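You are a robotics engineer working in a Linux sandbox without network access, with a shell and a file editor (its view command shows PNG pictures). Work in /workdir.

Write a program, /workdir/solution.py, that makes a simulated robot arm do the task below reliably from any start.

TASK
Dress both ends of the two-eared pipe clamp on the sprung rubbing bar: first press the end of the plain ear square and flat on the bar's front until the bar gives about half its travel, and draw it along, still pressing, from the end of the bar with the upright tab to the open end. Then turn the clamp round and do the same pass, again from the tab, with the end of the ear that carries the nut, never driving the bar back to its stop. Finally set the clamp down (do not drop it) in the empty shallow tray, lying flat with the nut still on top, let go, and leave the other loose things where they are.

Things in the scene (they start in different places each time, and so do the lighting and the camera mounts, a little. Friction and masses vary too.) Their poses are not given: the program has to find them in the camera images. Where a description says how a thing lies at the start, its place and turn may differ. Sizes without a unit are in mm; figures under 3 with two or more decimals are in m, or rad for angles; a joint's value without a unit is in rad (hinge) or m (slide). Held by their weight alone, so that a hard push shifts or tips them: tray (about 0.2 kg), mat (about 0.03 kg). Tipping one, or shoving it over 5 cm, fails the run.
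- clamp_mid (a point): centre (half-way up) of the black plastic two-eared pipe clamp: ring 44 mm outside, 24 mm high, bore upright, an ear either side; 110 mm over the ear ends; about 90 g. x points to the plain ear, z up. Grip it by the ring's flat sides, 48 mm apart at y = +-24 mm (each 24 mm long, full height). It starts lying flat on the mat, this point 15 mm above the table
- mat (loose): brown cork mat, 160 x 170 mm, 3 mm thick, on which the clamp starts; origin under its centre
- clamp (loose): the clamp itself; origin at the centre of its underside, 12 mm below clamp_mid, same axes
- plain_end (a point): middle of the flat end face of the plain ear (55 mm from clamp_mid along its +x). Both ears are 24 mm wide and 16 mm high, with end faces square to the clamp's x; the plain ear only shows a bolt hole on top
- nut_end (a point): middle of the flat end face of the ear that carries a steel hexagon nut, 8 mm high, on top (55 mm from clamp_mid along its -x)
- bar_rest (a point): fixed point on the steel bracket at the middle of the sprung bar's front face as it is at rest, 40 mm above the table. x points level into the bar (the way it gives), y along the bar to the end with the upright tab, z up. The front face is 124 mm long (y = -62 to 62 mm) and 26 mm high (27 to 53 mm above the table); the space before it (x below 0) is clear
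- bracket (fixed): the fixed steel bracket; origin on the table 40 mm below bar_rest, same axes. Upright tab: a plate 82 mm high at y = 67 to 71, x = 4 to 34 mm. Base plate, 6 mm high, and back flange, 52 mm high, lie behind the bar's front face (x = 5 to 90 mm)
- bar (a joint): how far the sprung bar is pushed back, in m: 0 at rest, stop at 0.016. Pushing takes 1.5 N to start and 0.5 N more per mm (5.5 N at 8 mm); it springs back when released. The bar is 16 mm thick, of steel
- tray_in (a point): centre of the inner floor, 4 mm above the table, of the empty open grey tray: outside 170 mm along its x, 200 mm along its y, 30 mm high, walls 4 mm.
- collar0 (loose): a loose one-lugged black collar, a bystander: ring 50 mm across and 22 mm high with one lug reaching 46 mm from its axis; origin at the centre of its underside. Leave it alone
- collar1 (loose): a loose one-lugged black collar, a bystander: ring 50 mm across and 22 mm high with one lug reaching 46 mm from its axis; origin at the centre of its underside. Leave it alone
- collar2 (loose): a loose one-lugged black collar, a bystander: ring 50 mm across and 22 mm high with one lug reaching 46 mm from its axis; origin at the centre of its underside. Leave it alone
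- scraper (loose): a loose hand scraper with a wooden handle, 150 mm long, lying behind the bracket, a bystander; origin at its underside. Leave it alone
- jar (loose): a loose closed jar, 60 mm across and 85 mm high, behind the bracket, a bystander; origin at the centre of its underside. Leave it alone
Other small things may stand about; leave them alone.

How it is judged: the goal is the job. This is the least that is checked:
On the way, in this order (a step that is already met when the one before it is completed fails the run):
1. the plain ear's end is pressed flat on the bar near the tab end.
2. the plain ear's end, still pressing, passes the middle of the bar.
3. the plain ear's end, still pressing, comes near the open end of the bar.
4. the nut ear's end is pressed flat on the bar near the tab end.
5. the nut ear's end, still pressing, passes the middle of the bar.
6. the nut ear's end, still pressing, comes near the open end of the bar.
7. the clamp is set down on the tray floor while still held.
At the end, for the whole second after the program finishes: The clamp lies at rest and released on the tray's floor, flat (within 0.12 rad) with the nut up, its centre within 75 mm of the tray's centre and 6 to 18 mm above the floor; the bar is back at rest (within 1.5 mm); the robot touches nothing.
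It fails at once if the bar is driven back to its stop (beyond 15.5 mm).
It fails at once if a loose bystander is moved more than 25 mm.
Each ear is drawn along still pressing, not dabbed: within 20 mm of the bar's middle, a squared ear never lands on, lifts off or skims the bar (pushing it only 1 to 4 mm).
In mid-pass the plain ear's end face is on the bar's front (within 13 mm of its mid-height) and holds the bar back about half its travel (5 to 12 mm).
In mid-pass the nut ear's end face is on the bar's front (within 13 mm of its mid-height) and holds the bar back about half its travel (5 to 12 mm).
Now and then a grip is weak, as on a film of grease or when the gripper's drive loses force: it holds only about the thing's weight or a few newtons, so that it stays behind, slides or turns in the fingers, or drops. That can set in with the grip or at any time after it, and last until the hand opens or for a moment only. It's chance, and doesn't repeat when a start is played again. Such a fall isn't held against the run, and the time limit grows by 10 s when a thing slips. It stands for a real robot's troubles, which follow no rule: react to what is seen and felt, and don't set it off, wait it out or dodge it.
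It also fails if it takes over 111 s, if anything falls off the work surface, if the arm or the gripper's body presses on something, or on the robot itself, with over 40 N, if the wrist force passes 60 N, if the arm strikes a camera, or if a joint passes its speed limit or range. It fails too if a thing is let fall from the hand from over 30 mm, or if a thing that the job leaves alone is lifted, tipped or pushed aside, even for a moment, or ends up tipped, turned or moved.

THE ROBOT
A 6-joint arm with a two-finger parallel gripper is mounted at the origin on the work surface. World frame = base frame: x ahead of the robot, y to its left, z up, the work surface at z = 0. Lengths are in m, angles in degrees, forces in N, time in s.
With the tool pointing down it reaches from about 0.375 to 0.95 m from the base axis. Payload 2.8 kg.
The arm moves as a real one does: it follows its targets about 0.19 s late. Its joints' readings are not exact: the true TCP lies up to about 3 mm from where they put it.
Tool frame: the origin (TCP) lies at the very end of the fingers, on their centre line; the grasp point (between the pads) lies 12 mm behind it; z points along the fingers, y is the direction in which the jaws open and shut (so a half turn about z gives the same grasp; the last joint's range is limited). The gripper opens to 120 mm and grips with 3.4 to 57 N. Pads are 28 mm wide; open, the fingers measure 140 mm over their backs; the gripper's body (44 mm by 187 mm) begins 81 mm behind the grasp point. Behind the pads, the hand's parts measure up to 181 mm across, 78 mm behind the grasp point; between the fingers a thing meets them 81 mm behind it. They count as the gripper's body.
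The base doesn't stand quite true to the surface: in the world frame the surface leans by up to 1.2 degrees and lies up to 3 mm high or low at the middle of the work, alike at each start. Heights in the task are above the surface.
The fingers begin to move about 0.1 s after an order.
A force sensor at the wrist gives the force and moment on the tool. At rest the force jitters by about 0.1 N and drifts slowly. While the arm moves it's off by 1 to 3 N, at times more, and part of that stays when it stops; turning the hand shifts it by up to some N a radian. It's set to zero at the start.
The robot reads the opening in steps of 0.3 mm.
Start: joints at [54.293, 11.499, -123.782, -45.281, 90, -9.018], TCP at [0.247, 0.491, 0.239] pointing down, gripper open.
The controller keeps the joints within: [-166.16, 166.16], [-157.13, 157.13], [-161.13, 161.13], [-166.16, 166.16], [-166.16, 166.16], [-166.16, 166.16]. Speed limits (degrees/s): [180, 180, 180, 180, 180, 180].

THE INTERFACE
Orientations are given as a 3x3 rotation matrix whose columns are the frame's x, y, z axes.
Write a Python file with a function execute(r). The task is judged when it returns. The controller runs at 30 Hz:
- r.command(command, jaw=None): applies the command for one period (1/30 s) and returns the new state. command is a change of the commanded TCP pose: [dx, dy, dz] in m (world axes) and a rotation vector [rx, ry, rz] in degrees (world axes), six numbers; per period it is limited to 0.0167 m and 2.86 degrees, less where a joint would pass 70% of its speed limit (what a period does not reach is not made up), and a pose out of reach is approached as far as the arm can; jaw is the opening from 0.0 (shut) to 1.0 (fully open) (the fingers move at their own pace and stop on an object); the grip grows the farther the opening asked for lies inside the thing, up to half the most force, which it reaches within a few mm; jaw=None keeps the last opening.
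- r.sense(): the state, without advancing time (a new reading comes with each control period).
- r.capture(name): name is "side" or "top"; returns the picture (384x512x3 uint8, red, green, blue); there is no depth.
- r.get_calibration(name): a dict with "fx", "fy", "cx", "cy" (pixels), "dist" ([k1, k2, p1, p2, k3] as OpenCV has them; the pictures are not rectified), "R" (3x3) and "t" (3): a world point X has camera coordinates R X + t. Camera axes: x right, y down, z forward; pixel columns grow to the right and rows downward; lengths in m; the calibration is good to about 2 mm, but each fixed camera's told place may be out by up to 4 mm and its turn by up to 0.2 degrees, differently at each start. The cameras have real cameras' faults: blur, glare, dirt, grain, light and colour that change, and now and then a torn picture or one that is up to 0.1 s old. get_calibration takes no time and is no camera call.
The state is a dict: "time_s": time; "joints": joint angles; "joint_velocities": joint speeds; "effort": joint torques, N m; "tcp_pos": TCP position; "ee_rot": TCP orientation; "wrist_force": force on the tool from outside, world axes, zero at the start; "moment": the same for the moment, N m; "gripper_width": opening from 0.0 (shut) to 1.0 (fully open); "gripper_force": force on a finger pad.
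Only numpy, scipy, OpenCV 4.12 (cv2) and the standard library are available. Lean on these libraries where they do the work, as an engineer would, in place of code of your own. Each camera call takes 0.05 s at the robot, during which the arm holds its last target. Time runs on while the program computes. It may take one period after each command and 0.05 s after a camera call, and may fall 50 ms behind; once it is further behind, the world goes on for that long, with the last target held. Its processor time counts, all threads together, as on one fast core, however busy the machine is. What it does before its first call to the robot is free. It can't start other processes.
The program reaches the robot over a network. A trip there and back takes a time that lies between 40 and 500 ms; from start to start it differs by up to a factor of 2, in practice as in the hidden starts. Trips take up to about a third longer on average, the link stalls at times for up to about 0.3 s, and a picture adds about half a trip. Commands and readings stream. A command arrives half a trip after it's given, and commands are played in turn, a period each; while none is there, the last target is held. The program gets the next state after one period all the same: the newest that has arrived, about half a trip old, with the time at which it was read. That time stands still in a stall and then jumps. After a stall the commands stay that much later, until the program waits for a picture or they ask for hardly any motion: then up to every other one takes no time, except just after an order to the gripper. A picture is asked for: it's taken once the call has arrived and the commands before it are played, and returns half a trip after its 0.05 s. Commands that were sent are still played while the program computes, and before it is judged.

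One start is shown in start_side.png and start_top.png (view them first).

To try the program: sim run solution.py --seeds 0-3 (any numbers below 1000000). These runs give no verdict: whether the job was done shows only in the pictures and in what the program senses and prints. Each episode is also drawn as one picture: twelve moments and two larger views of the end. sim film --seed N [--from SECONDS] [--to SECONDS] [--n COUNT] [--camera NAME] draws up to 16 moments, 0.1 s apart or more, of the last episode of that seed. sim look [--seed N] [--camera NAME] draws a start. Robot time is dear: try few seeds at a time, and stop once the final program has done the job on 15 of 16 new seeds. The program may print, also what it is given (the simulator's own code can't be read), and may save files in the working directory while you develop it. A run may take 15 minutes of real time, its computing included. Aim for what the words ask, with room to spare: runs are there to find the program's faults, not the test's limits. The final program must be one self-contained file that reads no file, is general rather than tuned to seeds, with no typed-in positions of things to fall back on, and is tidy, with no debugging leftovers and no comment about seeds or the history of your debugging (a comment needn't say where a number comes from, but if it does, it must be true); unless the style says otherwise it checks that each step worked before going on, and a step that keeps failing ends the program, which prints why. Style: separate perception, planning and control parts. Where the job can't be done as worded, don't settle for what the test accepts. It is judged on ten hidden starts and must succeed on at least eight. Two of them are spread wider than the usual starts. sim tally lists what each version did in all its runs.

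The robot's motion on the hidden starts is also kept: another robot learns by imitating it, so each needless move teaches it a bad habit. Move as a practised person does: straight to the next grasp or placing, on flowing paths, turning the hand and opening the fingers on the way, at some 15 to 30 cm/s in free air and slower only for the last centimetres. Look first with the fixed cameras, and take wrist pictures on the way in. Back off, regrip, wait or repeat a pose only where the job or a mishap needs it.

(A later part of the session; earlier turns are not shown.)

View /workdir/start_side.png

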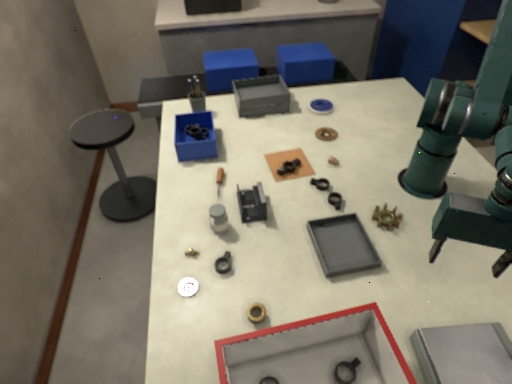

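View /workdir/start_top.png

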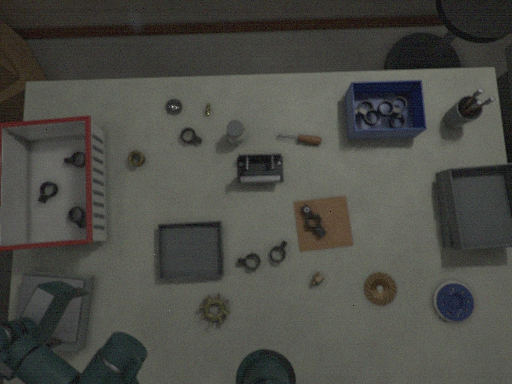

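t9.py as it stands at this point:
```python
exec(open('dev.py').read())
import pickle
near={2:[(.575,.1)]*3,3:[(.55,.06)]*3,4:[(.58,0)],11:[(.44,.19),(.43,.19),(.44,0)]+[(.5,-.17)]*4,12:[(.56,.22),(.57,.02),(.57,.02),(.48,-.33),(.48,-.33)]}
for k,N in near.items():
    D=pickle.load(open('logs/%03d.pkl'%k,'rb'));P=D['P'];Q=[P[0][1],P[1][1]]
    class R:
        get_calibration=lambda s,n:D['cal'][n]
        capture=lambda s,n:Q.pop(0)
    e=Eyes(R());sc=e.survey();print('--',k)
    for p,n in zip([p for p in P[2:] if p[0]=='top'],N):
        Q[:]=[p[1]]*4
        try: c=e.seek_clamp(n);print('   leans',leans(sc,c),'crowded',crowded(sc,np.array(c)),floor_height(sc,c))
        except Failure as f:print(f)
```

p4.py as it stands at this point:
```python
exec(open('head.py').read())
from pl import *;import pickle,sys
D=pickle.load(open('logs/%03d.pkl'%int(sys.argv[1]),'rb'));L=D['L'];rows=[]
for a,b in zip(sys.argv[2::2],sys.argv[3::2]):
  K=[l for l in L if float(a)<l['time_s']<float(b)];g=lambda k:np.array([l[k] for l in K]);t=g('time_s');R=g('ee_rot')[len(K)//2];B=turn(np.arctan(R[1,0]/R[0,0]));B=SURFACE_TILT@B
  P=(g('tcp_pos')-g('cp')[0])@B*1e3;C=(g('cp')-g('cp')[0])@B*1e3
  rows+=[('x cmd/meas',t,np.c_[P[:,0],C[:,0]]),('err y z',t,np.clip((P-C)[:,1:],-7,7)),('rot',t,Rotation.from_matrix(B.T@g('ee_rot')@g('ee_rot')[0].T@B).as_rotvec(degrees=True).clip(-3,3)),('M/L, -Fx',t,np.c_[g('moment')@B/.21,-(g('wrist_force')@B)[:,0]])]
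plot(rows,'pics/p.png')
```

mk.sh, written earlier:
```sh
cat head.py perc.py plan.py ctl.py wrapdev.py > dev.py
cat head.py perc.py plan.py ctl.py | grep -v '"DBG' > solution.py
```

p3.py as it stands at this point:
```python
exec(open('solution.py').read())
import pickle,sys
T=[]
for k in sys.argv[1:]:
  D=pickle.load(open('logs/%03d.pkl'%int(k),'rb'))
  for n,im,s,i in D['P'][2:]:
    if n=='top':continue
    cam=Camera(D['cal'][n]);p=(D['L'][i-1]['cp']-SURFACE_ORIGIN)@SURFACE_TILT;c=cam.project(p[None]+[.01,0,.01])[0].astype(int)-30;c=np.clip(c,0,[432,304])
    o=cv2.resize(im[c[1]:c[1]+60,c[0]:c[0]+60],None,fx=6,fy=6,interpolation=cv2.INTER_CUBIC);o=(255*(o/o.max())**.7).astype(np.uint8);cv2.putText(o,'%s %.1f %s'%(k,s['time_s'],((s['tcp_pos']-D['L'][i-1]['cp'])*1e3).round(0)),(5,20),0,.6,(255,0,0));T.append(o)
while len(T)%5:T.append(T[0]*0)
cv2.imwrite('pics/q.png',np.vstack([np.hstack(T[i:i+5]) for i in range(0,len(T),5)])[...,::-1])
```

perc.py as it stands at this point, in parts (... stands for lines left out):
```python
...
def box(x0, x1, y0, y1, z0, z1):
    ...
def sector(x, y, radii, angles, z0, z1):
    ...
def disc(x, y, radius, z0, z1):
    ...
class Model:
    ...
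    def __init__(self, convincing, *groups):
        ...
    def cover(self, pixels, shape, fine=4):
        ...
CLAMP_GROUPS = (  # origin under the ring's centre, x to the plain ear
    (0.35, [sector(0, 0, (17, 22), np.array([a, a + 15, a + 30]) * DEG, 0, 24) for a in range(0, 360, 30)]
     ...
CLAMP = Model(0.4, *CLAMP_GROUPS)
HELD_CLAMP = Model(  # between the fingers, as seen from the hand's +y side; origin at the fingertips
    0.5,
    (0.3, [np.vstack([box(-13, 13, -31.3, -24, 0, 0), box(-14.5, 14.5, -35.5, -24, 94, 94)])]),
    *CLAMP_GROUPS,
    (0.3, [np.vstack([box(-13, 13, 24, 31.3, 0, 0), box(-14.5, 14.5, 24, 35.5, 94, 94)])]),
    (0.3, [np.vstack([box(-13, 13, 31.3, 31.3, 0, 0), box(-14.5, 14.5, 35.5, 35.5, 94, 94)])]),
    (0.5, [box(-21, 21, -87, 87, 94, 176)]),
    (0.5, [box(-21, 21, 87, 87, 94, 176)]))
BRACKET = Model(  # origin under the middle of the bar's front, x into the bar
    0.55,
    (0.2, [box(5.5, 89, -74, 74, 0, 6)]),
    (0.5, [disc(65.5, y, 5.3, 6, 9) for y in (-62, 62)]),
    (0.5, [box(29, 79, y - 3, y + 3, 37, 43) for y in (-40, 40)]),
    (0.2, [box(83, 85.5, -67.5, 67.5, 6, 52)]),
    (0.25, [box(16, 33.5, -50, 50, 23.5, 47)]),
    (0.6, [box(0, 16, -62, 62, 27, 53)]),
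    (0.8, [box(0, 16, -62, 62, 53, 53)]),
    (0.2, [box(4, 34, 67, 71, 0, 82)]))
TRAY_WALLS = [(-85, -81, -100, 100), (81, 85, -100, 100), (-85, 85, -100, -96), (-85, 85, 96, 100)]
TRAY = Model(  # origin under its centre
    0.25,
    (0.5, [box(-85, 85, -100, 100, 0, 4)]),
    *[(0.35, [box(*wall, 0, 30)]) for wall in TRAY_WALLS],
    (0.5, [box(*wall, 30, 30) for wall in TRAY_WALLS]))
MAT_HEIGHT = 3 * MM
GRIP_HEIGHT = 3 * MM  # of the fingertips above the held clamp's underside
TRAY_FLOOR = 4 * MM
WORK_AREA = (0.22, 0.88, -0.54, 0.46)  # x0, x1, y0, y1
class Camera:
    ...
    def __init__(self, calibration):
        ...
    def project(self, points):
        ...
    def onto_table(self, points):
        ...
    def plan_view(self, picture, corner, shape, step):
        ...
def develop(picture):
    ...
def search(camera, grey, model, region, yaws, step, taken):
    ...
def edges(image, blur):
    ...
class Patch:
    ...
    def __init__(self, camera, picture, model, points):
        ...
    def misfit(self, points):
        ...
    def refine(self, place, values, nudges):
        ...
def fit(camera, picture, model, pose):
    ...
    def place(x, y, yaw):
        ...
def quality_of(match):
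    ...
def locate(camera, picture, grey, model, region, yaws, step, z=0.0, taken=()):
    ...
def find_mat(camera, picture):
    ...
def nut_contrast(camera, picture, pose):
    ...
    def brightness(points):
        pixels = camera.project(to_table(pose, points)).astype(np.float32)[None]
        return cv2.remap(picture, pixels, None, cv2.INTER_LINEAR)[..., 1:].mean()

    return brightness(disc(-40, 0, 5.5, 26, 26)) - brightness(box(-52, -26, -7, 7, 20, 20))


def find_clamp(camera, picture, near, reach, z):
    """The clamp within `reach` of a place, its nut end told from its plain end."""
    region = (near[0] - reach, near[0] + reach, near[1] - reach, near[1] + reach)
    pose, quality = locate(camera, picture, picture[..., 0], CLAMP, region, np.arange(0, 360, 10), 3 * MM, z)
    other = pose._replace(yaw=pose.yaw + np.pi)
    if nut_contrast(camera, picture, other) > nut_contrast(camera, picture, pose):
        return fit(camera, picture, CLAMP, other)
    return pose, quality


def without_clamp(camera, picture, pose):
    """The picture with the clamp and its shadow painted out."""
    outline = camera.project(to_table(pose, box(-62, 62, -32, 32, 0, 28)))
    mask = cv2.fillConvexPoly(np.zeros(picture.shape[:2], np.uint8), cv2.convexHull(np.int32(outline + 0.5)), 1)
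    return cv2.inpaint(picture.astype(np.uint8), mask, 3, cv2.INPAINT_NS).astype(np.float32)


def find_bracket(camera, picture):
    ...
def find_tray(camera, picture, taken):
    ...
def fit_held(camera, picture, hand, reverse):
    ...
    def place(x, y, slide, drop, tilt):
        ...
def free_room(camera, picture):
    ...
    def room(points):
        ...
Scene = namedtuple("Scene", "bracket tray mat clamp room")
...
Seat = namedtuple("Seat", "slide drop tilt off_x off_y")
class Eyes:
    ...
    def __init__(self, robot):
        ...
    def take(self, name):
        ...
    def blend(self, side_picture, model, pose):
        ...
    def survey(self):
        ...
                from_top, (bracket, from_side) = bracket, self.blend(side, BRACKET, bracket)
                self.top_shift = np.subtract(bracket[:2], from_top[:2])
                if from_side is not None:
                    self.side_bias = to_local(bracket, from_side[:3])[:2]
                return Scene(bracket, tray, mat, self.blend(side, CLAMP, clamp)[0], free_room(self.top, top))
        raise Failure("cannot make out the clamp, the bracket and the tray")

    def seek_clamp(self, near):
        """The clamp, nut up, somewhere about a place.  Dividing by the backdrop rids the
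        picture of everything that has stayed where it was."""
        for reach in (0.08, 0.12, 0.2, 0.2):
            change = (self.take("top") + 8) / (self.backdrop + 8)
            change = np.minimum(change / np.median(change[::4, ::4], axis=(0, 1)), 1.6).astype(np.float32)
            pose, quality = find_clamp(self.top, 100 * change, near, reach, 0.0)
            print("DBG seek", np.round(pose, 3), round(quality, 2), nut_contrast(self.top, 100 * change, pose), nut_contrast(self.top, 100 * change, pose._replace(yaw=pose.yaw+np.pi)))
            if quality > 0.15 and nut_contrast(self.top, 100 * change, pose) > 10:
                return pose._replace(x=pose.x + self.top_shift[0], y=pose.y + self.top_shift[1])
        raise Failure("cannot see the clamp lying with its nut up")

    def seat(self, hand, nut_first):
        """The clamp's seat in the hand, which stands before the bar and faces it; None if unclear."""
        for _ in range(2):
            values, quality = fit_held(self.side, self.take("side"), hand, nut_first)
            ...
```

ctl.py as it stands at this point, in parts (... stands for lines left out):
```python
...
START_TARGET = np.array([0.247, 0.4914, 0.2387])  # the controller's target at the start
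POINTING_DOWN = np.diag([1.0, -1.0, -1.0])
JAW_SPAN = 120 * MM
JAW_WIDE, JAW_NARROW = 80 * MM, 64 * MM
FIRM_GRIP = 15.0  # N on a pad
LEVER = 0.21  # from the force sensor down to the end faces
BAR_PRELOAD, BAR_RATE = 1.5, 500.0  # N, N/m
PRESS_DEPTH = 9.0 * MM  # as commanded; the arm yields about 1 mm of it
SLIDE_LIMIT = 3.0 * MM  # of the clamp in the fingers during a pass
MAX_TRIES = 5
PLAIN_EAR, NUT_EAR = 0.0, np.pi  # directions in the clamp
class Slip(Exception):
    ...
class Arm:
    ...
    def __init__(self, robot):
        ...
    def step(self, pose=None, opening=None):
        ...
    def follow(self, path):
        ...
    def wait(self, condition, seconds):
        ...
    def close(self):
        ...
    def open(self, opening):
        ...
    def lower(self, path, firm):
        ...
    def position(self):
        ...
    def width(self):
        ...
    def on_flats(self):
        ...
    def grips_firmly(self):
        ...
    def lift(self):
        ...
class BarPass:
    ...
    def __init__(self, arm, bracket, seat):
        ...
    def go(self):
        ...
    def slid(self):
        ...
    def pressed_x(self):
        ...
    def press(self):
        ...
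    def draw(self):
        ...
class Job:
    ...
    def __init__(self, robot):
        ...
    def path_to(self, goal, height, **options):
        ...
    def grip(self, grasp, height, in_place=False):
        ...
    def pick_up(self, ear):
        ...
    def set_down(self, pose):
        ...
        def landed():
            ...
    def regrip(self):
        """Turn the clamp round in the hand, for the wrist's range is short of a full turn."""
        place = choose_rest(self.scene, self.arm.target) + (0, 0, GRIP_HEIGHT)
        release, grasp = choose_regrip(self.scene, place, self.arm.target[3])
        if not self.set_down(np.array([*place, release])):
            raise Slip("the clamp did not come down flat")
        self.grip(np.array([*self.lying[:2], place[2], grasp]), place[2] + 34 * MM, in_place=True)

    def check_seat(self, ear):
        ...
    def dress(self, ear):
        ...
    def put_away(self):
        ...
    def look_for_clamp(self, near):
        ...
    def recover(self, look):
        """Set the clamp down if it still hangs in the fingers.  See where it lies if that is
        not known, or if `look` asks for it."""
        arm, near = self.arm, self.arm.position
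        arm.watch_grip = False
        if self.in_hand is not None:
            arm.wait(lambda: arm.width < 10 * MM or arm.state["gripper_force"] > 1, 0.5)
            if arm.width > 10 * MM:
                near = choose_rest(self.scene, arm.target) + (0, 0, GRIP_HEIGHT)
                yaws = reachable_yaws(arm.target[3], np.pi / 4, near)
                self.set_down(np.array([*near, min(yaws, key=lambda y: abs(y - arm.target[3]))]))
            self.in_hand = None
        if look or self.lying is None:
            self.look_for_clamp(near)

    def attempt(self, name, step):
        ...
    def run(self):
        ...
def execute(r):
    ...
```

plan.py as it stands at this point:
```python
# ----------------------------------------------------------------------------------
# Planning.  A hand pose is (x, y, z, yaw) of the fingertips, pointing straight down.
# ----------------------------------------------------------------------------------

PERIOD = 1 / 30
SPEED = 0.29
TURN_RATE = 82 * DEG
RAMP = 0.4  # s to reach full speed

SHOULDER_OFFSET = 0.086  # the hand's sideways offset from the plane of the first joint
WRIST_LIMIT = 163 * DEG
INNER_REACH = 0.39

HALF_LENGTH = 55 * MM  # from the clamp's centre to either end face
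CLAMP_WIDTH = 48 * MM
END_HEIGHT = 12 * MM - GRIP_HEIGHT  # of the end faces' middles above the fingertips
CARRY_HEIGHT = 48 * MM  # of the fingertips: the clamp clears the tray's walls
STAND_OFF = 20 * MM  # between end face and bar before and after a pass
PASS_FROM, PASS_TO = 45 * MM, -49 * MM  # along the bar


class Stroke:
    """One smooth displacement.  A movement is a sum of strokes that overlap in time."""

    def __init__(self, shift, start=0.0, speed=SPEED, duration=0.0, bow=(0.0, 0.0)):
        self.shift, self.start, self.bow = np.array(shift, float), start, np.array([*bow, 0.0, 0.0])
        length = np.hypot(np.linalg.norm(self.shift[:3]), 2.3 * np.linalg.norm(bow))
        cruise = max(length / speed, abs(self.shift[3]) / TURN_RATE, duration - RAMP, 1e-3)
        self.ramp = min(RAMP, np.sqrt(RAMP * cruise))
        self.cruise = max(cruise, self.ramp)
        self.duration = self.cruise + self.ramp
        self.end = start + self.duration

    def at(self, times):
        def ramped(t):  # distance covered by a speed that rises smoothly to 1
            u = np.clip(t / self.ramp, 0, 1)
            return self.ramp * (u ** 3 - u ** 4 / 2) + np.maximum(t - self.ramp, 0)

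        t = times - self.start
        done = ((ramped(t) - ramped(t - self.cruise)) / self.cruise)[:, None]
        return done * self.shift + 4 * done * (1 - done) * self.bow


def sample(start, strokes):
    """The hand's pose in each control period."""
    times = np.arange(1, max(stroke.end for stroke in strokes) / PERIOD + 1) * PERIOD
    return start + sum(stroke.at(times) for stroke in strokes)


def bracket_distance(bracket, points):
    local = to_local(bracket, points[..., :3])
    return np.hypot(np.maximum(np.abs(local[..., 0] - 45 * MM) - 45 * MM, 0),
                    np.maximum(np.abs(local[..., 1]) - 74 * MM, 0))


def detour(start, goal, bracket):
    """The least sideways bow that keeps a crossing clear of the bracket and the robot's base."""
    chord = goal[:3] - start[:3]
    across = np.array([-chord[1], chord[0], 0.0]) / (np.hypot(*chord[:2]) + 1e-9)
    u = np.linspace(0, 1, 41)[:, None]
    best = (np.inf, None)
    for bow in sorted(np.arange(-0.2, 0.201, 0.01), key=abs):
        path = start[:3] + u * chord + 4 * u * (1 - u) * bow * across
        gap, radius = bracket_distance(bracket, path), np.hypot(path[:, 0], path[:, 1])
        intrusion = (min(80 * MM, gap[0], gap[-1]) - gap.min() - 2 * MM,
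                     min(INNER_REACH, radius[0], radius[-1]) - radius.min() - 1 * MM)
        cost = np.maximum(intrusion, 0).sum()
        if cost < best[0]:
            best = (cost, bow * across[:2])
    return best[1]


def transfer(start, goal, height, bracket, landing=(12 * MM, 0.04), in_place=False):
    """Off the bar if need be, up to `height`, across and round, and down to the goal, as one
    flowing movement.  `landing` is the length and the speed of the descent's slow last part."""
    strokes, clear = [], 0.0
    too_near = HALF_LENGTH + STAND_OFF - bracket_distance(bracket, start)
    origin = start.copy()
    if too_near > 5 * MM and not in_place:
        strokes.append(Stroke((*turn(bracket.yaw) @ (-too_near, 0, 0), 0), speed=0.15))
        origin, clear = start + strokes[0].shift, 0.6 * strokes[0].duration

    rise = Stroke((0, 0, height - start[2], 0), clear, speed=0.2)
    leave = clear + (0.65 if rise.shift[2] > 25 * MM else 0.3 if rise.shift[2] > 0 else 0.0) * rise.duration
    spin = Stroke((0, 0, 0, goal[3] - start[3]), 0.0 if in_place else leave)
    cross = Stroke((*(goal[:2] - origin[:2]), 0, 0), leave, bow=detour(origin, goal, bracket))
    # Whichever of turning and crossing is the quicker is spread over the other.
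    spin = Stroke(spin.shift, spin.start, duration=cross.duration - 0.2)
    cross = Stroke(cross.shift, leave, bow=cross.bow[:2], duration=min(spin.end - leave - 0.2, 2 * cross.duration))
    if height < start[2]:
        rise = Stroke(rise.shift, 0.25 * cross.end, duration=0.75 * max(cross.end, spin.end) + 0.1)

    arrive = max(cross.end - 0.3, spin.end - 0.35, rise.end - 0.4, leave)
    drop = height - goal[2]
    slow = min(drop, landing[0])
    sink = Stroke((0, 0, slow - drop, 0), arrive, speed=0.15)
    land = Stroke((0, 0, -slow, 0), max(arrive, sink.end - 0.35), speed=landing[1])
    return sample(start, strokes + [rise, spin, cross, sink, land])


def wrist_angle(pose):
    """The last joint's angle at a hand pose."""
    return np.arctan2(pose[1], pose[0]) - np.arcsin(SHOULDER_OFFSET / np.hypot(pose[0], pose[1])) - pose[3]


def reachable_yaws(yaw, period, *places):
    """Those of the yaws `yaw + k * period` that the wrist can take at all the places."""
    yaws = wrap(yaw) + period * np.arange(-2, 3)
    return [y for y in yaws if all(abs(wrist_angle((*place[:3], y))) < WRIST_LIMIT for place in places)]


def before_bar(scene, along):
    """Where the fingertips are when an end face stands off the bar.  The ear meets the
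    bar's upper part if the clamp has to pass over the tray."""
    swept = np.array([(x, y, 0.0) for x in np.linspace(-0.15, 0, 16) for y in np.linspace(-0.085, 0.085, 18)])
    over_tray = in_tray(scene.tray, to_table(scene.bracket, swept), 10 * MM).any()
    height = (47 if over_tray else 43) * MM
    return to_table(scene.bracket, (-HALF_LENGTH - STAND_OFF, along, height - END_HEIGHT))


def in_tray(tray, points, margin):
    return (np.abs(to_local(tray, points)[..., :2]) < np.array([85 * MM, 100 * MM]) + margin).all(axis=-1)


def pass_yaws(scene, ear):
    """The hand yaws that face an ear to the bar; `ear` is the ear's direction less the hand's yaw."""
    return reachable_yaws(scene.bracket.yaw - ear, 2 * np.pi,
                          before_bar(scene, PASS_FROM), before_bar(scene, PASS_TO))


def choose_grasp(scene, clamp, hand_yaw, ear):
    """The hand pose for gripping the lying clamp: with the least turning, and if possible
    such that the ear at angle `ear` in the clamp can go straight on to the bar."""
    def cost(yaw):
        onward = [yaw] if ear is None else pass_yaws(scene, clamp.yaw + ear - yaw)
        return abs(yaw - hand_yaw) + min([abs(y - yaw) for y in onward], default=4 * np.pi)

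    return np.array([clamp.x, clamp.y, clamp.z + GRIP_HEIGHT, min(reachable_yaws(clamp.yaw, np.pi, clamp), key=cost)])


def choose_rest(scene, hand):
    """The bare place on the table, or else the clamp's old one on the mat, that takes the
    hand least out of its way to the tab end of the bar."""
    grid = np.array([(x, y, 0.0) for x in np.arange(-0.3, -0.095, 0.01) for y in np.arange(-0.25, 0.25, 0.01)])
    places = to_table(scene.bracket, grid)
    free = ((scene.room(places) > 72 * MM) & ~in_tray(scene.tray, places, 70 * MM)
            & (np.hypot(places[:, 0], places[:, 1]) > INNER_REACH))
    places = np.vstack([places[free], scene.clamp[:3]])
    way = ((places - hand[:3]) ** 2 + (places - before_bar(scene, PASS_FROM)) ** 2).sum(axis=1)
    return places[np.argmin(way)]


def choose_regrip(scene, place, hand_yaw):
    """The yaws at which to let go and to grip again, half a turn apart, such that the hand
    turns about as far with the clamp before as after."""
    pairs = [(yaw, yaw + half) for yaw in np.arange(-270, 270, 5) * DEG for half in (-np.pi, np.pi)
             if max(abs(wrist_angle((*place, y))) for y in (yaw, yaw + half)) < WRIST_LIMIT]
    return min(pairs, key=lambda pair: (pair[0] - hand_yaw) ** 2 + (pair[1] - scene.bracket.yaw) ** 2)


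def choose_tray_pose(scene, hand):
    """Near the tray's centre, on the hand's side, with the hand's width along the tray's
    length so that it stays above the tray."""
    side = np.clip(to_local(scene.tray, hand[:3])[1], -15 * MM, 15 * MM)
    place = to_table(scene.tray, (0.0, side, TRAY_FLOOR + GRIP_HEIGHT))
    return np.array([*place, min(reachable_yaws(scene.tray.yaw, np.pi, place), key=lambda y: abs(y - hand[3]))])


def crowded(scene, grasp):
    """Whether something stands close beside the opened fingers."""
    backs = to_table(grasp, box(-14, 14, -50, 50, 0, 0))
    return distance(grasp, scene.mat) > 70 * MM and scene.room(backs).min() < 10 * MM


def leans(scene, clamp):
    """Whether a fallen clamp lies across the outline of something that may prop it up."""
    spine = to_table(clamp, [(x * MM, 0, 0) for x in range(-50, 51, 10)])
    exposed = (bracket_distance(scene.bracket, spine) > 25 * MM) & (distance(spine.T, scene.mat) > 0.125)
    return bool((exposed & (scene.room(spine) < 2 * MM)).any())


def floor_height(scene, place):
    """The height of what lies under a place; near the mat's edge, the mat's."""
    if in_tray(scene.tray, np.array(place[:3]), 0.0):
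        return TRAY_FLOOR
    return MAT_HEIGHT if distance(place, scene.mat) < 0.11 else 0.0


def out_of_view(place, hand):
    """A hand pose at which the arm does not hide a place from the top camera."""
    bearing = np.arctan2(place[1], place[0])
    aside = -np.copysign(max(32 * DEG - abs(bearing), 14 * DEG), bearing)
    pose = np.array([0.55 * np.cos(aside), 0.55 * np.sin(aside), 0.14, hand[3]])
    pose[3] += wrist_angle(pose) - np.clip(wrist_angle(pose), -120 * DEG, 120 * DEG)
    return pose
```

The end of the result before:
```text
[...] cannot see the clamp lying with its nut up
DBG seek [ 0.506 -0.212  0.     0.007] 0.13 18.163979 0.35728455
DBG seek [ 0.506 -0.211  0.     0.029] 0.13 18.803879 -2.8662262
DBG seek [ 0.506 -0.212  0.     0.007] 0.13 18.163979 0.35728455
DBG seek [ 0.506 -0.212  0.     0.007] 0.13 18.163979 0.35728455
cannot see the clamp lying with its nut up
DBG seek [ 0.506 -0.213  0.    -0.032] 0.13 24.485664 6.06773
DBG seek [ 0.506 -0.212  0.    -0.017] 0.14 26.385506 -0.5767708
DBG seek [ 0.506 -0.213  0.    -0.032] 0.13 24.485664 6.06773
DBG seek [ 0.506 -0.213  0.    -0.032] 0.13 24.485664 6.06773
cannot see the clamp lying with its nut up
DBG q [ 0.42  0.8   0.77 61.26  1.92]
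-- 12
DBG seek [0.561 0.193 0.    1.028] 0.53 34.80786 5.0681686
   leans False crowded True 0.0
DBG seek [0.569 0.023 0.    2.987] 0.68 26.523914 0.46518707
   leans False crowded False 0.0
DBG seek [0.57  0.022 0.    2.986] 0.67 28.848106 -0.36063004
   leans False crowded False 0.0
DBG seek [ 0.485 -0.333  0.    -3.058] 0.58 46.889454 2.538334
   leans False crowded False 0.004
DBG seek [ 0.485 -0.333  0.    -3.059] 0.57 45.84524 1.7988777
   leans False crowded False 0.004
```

```bash
cd /workdir; cat > t10.py <<'E'
exec(open('solution.py').read())
import pickle
D=pickle.load(open('logs/011.pkl','rb'));P=D['P'];Q=[P[0][1],P[1][1]]
class R:
    get_calibration=lambda s,n:D['cal'][n]
    capture=lambda s,n:Q.pop(0)
e=Eyes(R());sc=e.survey();now=develop(P[-1][1]);ch=(now+8)/(e.backdrop+8);ch=np.minimum(ch/np.median(ch,axis=(0,1)),1.6).astype(np.float32)*100
p,q=find_clamp(e.top,ch,(.5,-.17),.08,0);px=e.top.project(to_table(p,CLAMP.points));low=px.mean(0).astype(int)-35;T=[]
for pic in(now,e.backdrop,ch):
    im=np.clip(cv2.resize(pic[low[1]:low[1]+70,low[0]:low[0]+70],None,fx=8,fy=8,interpolation=cv2.INTER_CUBIC)*1.7,0,255).astype(np.uint8)
    for part in np.split(((px-low+.5)*8-.5).astype(np.int32),CLAMP.cuts)[12:]: cv2.polylines(im,[cv2.convexHull(part)],True,(255,0,0),1)
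    T.append(im)
cv2.imwrite('pics/q.png',np.hstack(T)[...,::-1])
E
python3 t10.py
```

View /workdir/pics/q.png

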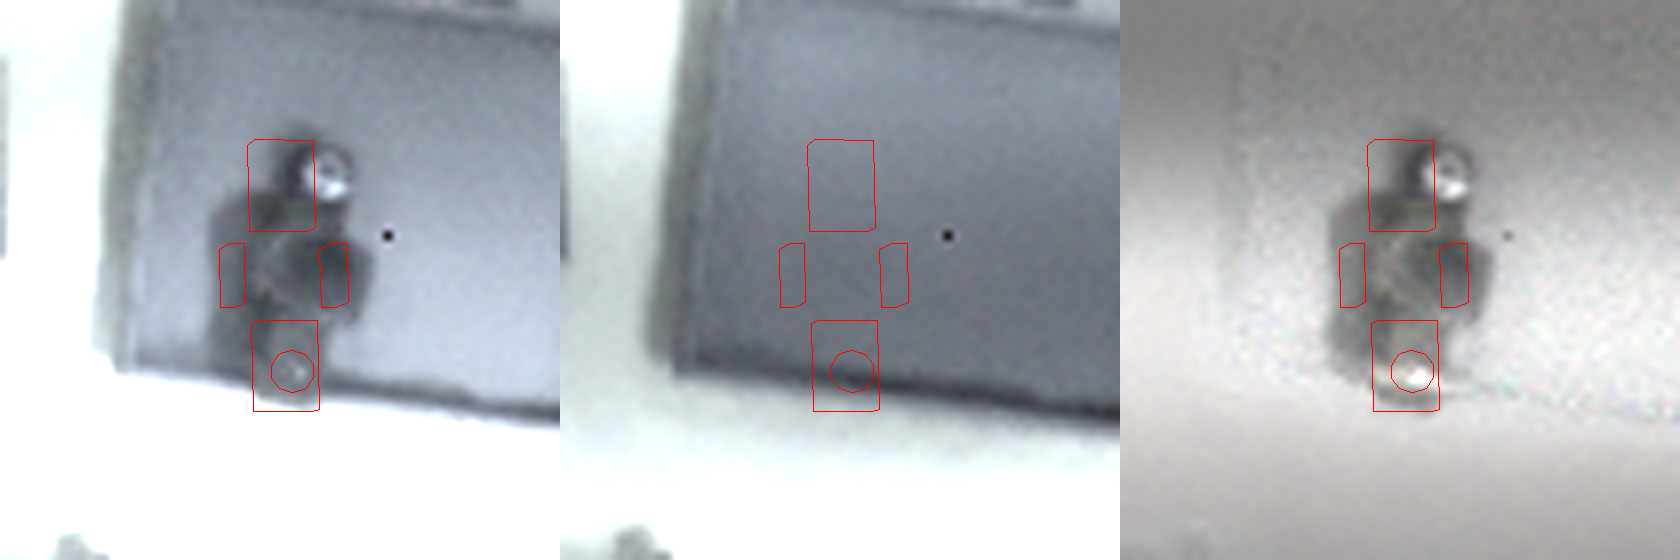

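```bash
cd /workdir; python3 - <<'E'
s=open('perc.py').read()
a=s.index('def find_clamp');b=s.index('def without_clamp')
s=s[:a]+'''def find_clamp(camera, picture, near, reach, z, backdrop=None):
    """The clamp within `reach` of a place, its nut end told from its plain end.  Dividing by a
    backdrop, if given, rids the picture of everything that has stayed where it was."""
    view = picture
    if backdrop is not None:
        change = (picture + 8) / (backdrop + 8)
        view = 100 * np.minimum(change / np.median(change[::4, ::4], axis=(0, 1)), 1.6).astype(np.float32)
    region = (near[0] - reach, near[0] + reach, near[1] - reach, near[1] + reach)
    pose, quality = locate(camera, view, view[..., 0], CLAMP, region, np.arange(0, 360, 10), 3 * MM, z)
    if quality < 0.25:  # a shadow may have drawn the match aside
        starts = [Pose(*to_table(pose, (0, shift * MM, 0)), pose.yaw + spin * DEG)
                  for shift in (-10, 10) for spin in (-10, 10, 170, 190)]
        pose, quality = max([(pose, quality)] + [fit(camera, view, CLAMP, start) for start in starts], key=quality_of)
    other = pose._replace(yaw=pose.yaw + np.pi)
    if nut_contrast(camera, picture, other) > nut_contrast(camera, picture, pose):
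        return fit(camera, view, CLAMP, other)
    return pose, quality


'''+s[b:]
a=s.index('    def seek_clamp');b=s.index('    def seat')
s=s[:a]+'''    def seek_clamp(self, near):
        """The clamp, nut up, somewhere about a place."""
        for reach in (0.08, 0.12, 0.2, 0.2):
            picture = self.take("top")
            pose, quality = find_clamp(self.top, picture, near, reach, 0.0, self.backdrop)
            print("DBG seek", np.round(pose, 3), round(quality, 2), nut_contrast(self.top, picture, pose), nut_contrast(self.top, picture, pose._replace(yaw=pose.yaw+np.pi)))
            if quality > 0.15 and nut_contrast(self.top, picture, pose) > 12:
                return pose._replace(x=pose.x + self.top_shift[0], y=pose.y + self.top_shift[1])
        raise Failure("cannot see the clamp lying with its nut up")

'''+s[b:]
open('perc.py','w').write(s)
E
sh mk.sh; python3 t9.py | sed -n '/-- 11/,$p'; sed -i 's/find_clamp(e.top,ch,(.5,-.17),.08,0)/find_clamp(e.top,now,(.5,-.17),.08,0,e.backdrop)/' t10.py; python3 t10.py
```

View /workdir/pics/q.png

```text
-- 11
DBG seek [ 0.437  0.187  0.    -1.079] 0.43 45.788795 2.0294914
   leans False crowded False 0.003
DBG seek [0.43  0.185 0.    0.016] 0.46 51.360886 5.5298843
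   leans False crowded False 0.003
DBG seek [ 0.427 -0.006  0.    -0.048] 0.45 48.412155 -2.9957047
   leans False crowded False 0.0
DBG seek [ 0.505 -0.219  0.     2.945] 0.27 39.871994 -11.947311
   leans True crowded False 0.004
DBG seek [ 0.505 -0.219  0.     2.97 ] 0.25 27.677467 -12.759766
   leans True crowded False 0.004
DBG seek [ 0.505 -0.219  0.     2.968] 0.27 42.540916 -17.875782
   leans True crowded False 0.004
DBG seek [ 0.505 -0.219  0.     2.951] 0.25 46.7397 -18.236694
   leans True crowded False 0.004
DBG q [ 0.42  0.8   0.77 61.26  1.92]
-- 12
DBG seek [0.561 0.193 0.    1.028] 0.53 68.54465 5.471878
   leans False crowded True 0.0
DBG seek [0.569 0.023 0.    2.987] 0.68 38.38186 0.65197754
   leans False crowded False 0.0
DBG seek [0.57  0.022 0.    2.986] 0.67 45.008102 -0.6381607
   leans False crowded False 0.0
DBG seek [ 0.485 -0.333  0.    -3.058] 0.58 40.995872 2.0896492
   leans False crowded False 0.004
DBG seek [ 0.485 -0.333  0.    -3.059] 0.57 40.127396 1.4373283
   leans False crowded False 0.004
```

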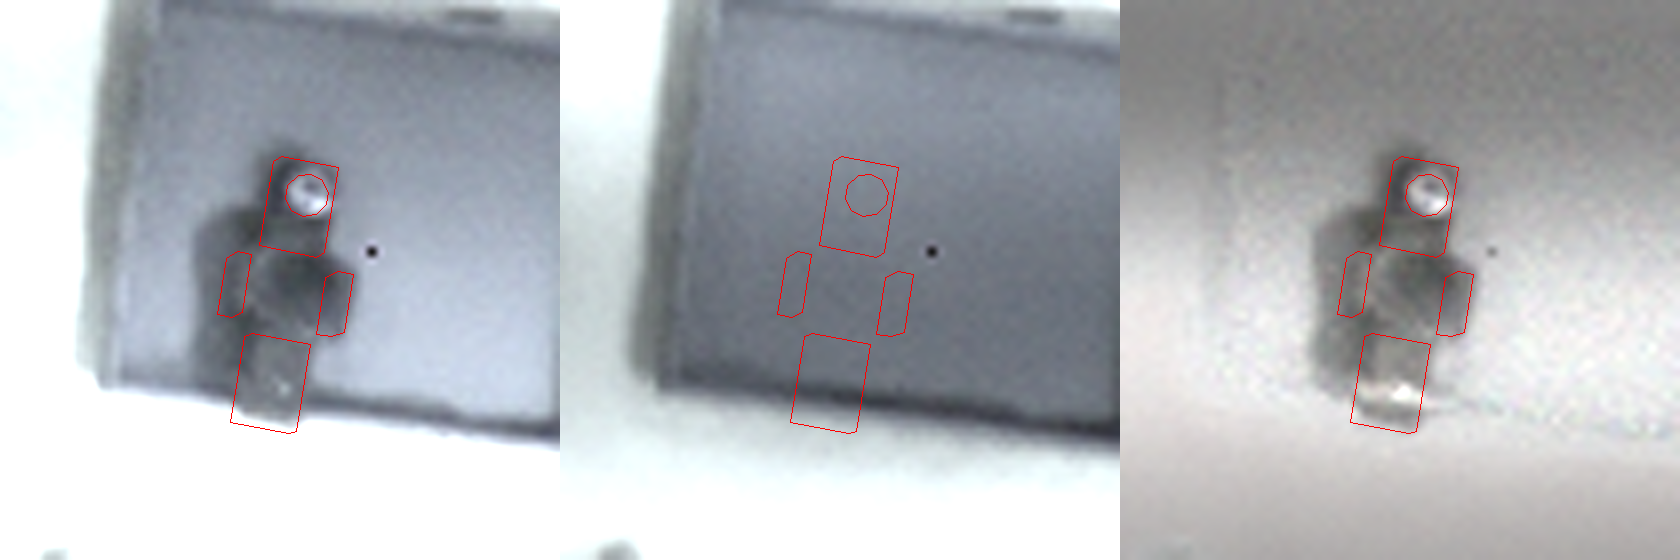

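```bash
cd /workdir; python3 - <<'E'
s=open('ctl.py').read()
s=s.replace('''                near = choose_rest(self.scene, arm.target) + (0, 0, GRIP_HEIGHT)
                yaws = reachable_yaws(arm.target[3], np.pi / 4, near)
                self.set_down(np.array([*near, min(yaws, key=lambda y: abs(y - arm.target[3]))]))
''','''                near = choose_refuge(self.scene, arm.target)
                self.set_down(near)
''').replace("choose_rest(self.scene, self.arm.target) + (0, 0, GRIP_HEIGHT)","choose_rest(self.scene, self.arm.target)")
open('ctl.py','w').write(s)
s=open('plan.py').read()
s=s.replace("    return places[np.argmin(way)]","    return places[np.argmin(way)] + (0, 0, GRIP_HEIGHT)")
s=s.replace('''    """The bare place on the table, or else the clamp's old one on the mat, that takes the
    hand least out of its way to the tab end of the bar."""''','''    """Where the fingertips set the clamp down between grips: the bare place on the table, or
    its old one on the mat, that is least out of the hand's way to the tab end of the bar."""''')
s=s.replace("def crowded",'''def choose_refuge(scene, hand):
    """The nearest hand pose at which to set down a clamp that is badly held."""
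    if in_tray(scene.tray, hand[:3], -15 * MM):
        return choose_tray_pose(scene, hand)
    place = choose_rest(scene, hand)
    return np.array([*place, min(reachable_yaws(hand[3], np.pi / 4, place), key=lambda y: abs(y - hand[3]))])


def crowded''')
open('plan.py','w').write(s)
E
sh mk.sh
(cat dev.py inject.py; echo "PLAN=[('pressP',20,47.93,400),('set_downT',32,51,8)]") > inj1.py
(cat dev.py inject.py; echo "PLAN=[('drawP',30,51,8),('set_downN',38,51,7),('dressN',18,50,3)]") > inj2.py
sim run inj1.py --seeds 20; sim run inj2.py --seeds 22
```

```text
seed 20: ran (46.88 s, 1.27 s of it while the program computed)
  peaks (forces smoothed over 0.04 s; joint_speed as a share of its limit): {'wrist_N': 7.44, 'joint_speed': 0.66}
  printed:
    DBG q [ 0.41  0.84  0.73 50.95  3.03]
    DBG scene [[0.51, -0.023, 0.0, 0.01], [0.541, -0.252, 0.0, -0.146], [0.438, 0.186, 0.003, -1.088]]
    DBG grip 4.2 width 47.8 force 28.5 lag 0.3
    DBG held [ 0.1 -7.2 -1.1  2.2  1.6] 0.57
    INJECT pressP 7.2333
    dressing the plain ear: the clamp gave way on the bar (at 8.3 s)
    DBG down 10.7 dz 1.8 force 2.7
    DBG grip 11.7 width 47.8 force 30.3 lag 1.7
    DBG held [-1.8 -4.5 -3.   2.6  1.1] 0.53
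    DBG pass t 17.4 touch 2.1 exp 7.0 start 49.8 give 8.1..8.9 dz -0.5..0.4 slide -0.1..0.2 yend -37.2
    DBG down 20.4 dz 0.2 force 2.9
    DBG grip 24.4 width 47.8 force 28.5 lag 0.5
    DBG held [-0.5 -5.8 -0.1  1.4  1.5] 0.58
    DBG pass t 31.0 touch 0.5 exp 2.8 start 51.1 give 8.3..8.8 dz -0.6..0.4 slide 0.2..0.5 yend -36.1
    INJECT set_downT 32.05
    laying the clamp in the tray: the clamp's flats have left the pads (at 32.7 s)
    DBG seek [ 0.588 -0.191  0.     1.453] 0.01 -0.7108383 -40.342896
    DBG seek [ 0.404 -0.192  0.     2.176] 0.45 90.860306 3.76577
    DBG grip 41.5 width 48.1 force 28.5 lag 0.1
    DBG down 44.2 dz -0.1 force 3.2
    Both ears dressed; the clamp lies in the tray.
    log 13
seed 20 drawn, picture: /workdir/pics/film_33_20.png
1 run
seed 22: ran (52.42 s, 1.19 s of it while the program computed)
  peaks (forces smoothed over 0.04 s; joint_speed as a share of its limit): {'wrist_N': 7.47, 'joint_speed': 0.49}
  printed:
    DBG q [ 0.34  0.8   0.85 57.5   1.77]
    DBG scene [[0.692, 0.022, 0.0, 0.066], [0.344, -0.366, 0.0, -0.266], [0.459, 0.259, 0.003, -0.495]]
    DBG grip 4.2 width 47.8 force 28.5 lag 0.4
    DBG held [-5.2  0.1  2.1  1.7  2.2] 0.57
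    INJECT drawP 9.875
    dressing the plain ear: the clamp's flats have left the pads (at 10.6 s)
    DBG seek [ 0.616  0.02   0.    -0.04 ] 0.59 51.33403 -1.0512199
    DBG grip 16.5 width 47.8 force 28.5 lag 0.2
    DBG held [-5.3 -0.8  2.5  2.2  2.6] 0.57
    DBG pass t 22.7 touch 1.4 exp 2.8 start 46.6 give 6.3..8.5 dz -2.5..-1.1 slide -0.2..0.3 yend -40.4
    INJECT set_downN 23.925
    dressing the nut ear: the clamp's flats have left the pads (at 24.6 s)
    DBG seek [ 0.601  0.011  0.    -0.779] 0.58 60.170998 -6.731983
    DBG grip 31.8 width 47.8 force 28.5 lag 0.3
    INJECT dressN 32.3583
    dressing the nut ear: the clamp's flats have left the pads (at 32.9 s)
    DBG seek [ 0.607  0.01   0.    -0.897] 0.5 51.570023 -6.3591537
    DBG grip 38.5 width 47.8 force 28.5 lag 0.4
    DBG held [-5.2 -1.3  0.8  1.2  2.2] 0.61
    DBG pass t 45.8 touch 3.3 exp 4.4 start 47.2 give 6.7..8.4 dz -2.9..-1.0 slide -0.4..0.4 yend -41.0
    DBG down 49.5 dz 0.2 force 2.7
    Both ears dressed; the clamp lies in the tray.
    log 14
seed 22 drawn, picture: /workdir/pics/film_34_22.png
1 run
```

View /workdir/pics/film_33_20.png

```bash
cd /workdir; python3 p4.py 14 19 23.2; sim tally
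```

View /workdir/pics/p.png

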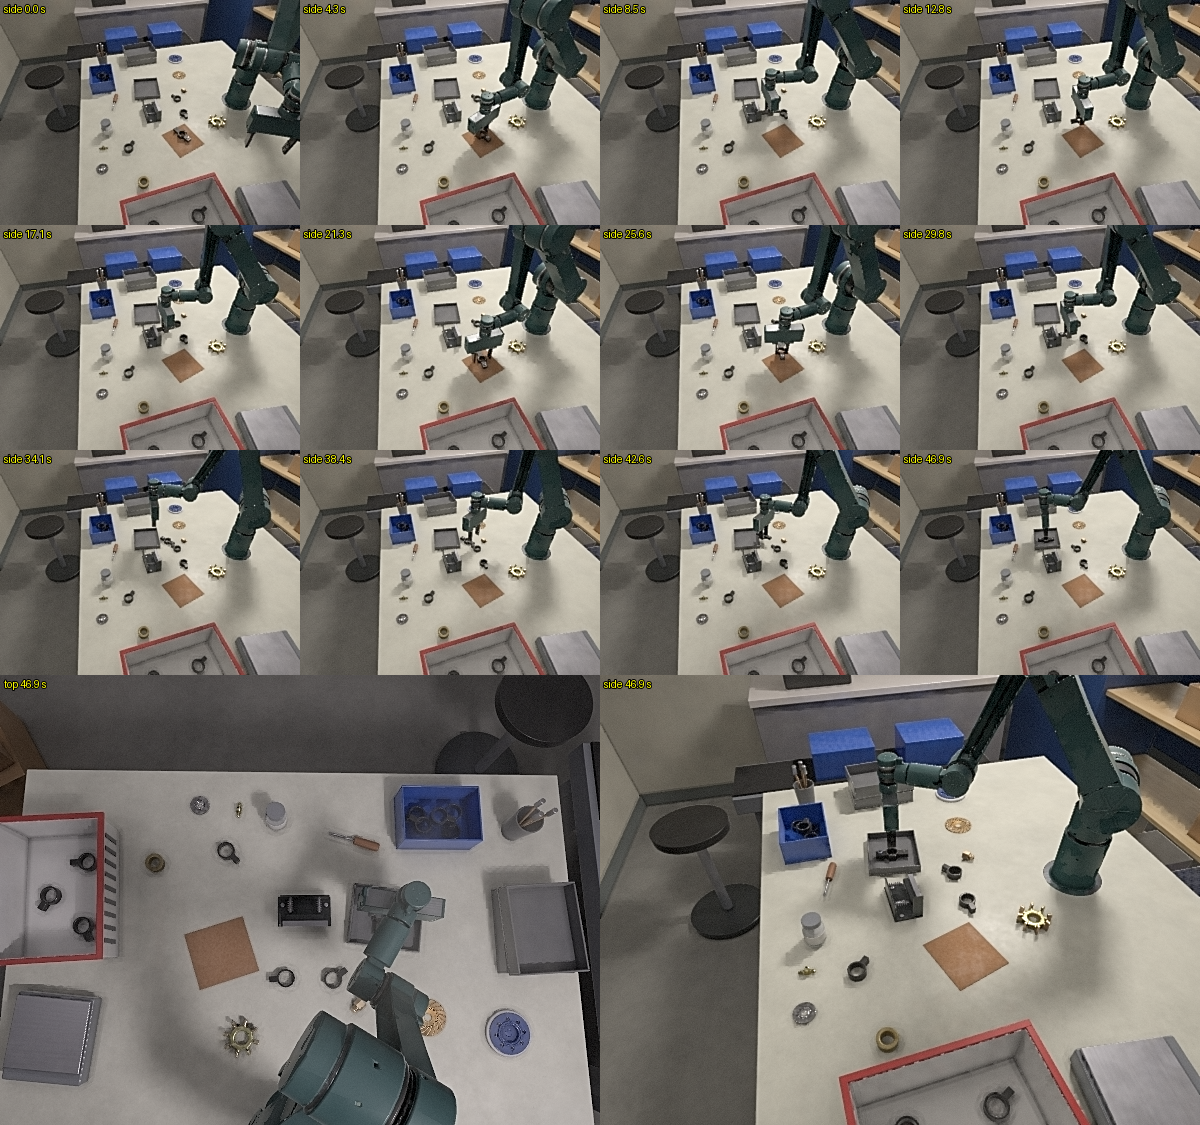

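```text
version 1, grab.py: 16 runs, on seeds 0-15; peak wrist force 1 N, highest fall 0 mm, largest shift of a thing to be left alone 0 mm
version 2, probe.py: 1 runs, on seeds 0; peak wrist force 60 N, highest fall 0 mm, largest shift of a thing to be left alone 0 mm
version 3, probe.py: 1 runs, on seeds 1; peak wrist force 14 N, highest fall 0 mm, largest shift of a thing to be left alone 0 mm
version 4, dev.py: 1 runs, on seeds 0; peak wrist force 5 N, highest fall 0 mm, largest shift of a thing to be left alone 0 mm
version 5, dev.py: 1 runs, on seeds 0; peak wrist force 18 N, highest fall 0 mm, largest shift of a thing to be left alone 0 mm
version 6, dev.py: 5 runs, on seeds 1-3,9,14; peak wrist force 28 N, highest fall 0 mm, largest shift of a thing to be left alone 0 mm
version 7, dev.py: 5 runs, on seeds 1,16-19; peak wrist force 14 N, highest fall 0 mm, largest shift of a thing to be left alone 0 mm
version 8, inj1.py: 1 runs, on seeds 20; peak wrist force 23 N, highest fall 18 mm, largest shift of a thing to be left alone 5 mm
version 9, inj2.py: 1 runs, on seeds 21; peak wrist force 34 N, highest fall 29 mm, largest shift of a thing to be left alone 0 mm
version 10, inj1.py: 1 runs, on seeds 20; peak wrist force 7 N, highest fall 8 mm, largest shift of a thing to be left alone 1 mm
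version 11, inj2.py: 1 runs, on seeds 22; peak wrist force 8 N, highest fall 24 mm, largest shift of a thing to be left alone 0 mm
The program as it stands hasn't run.
```

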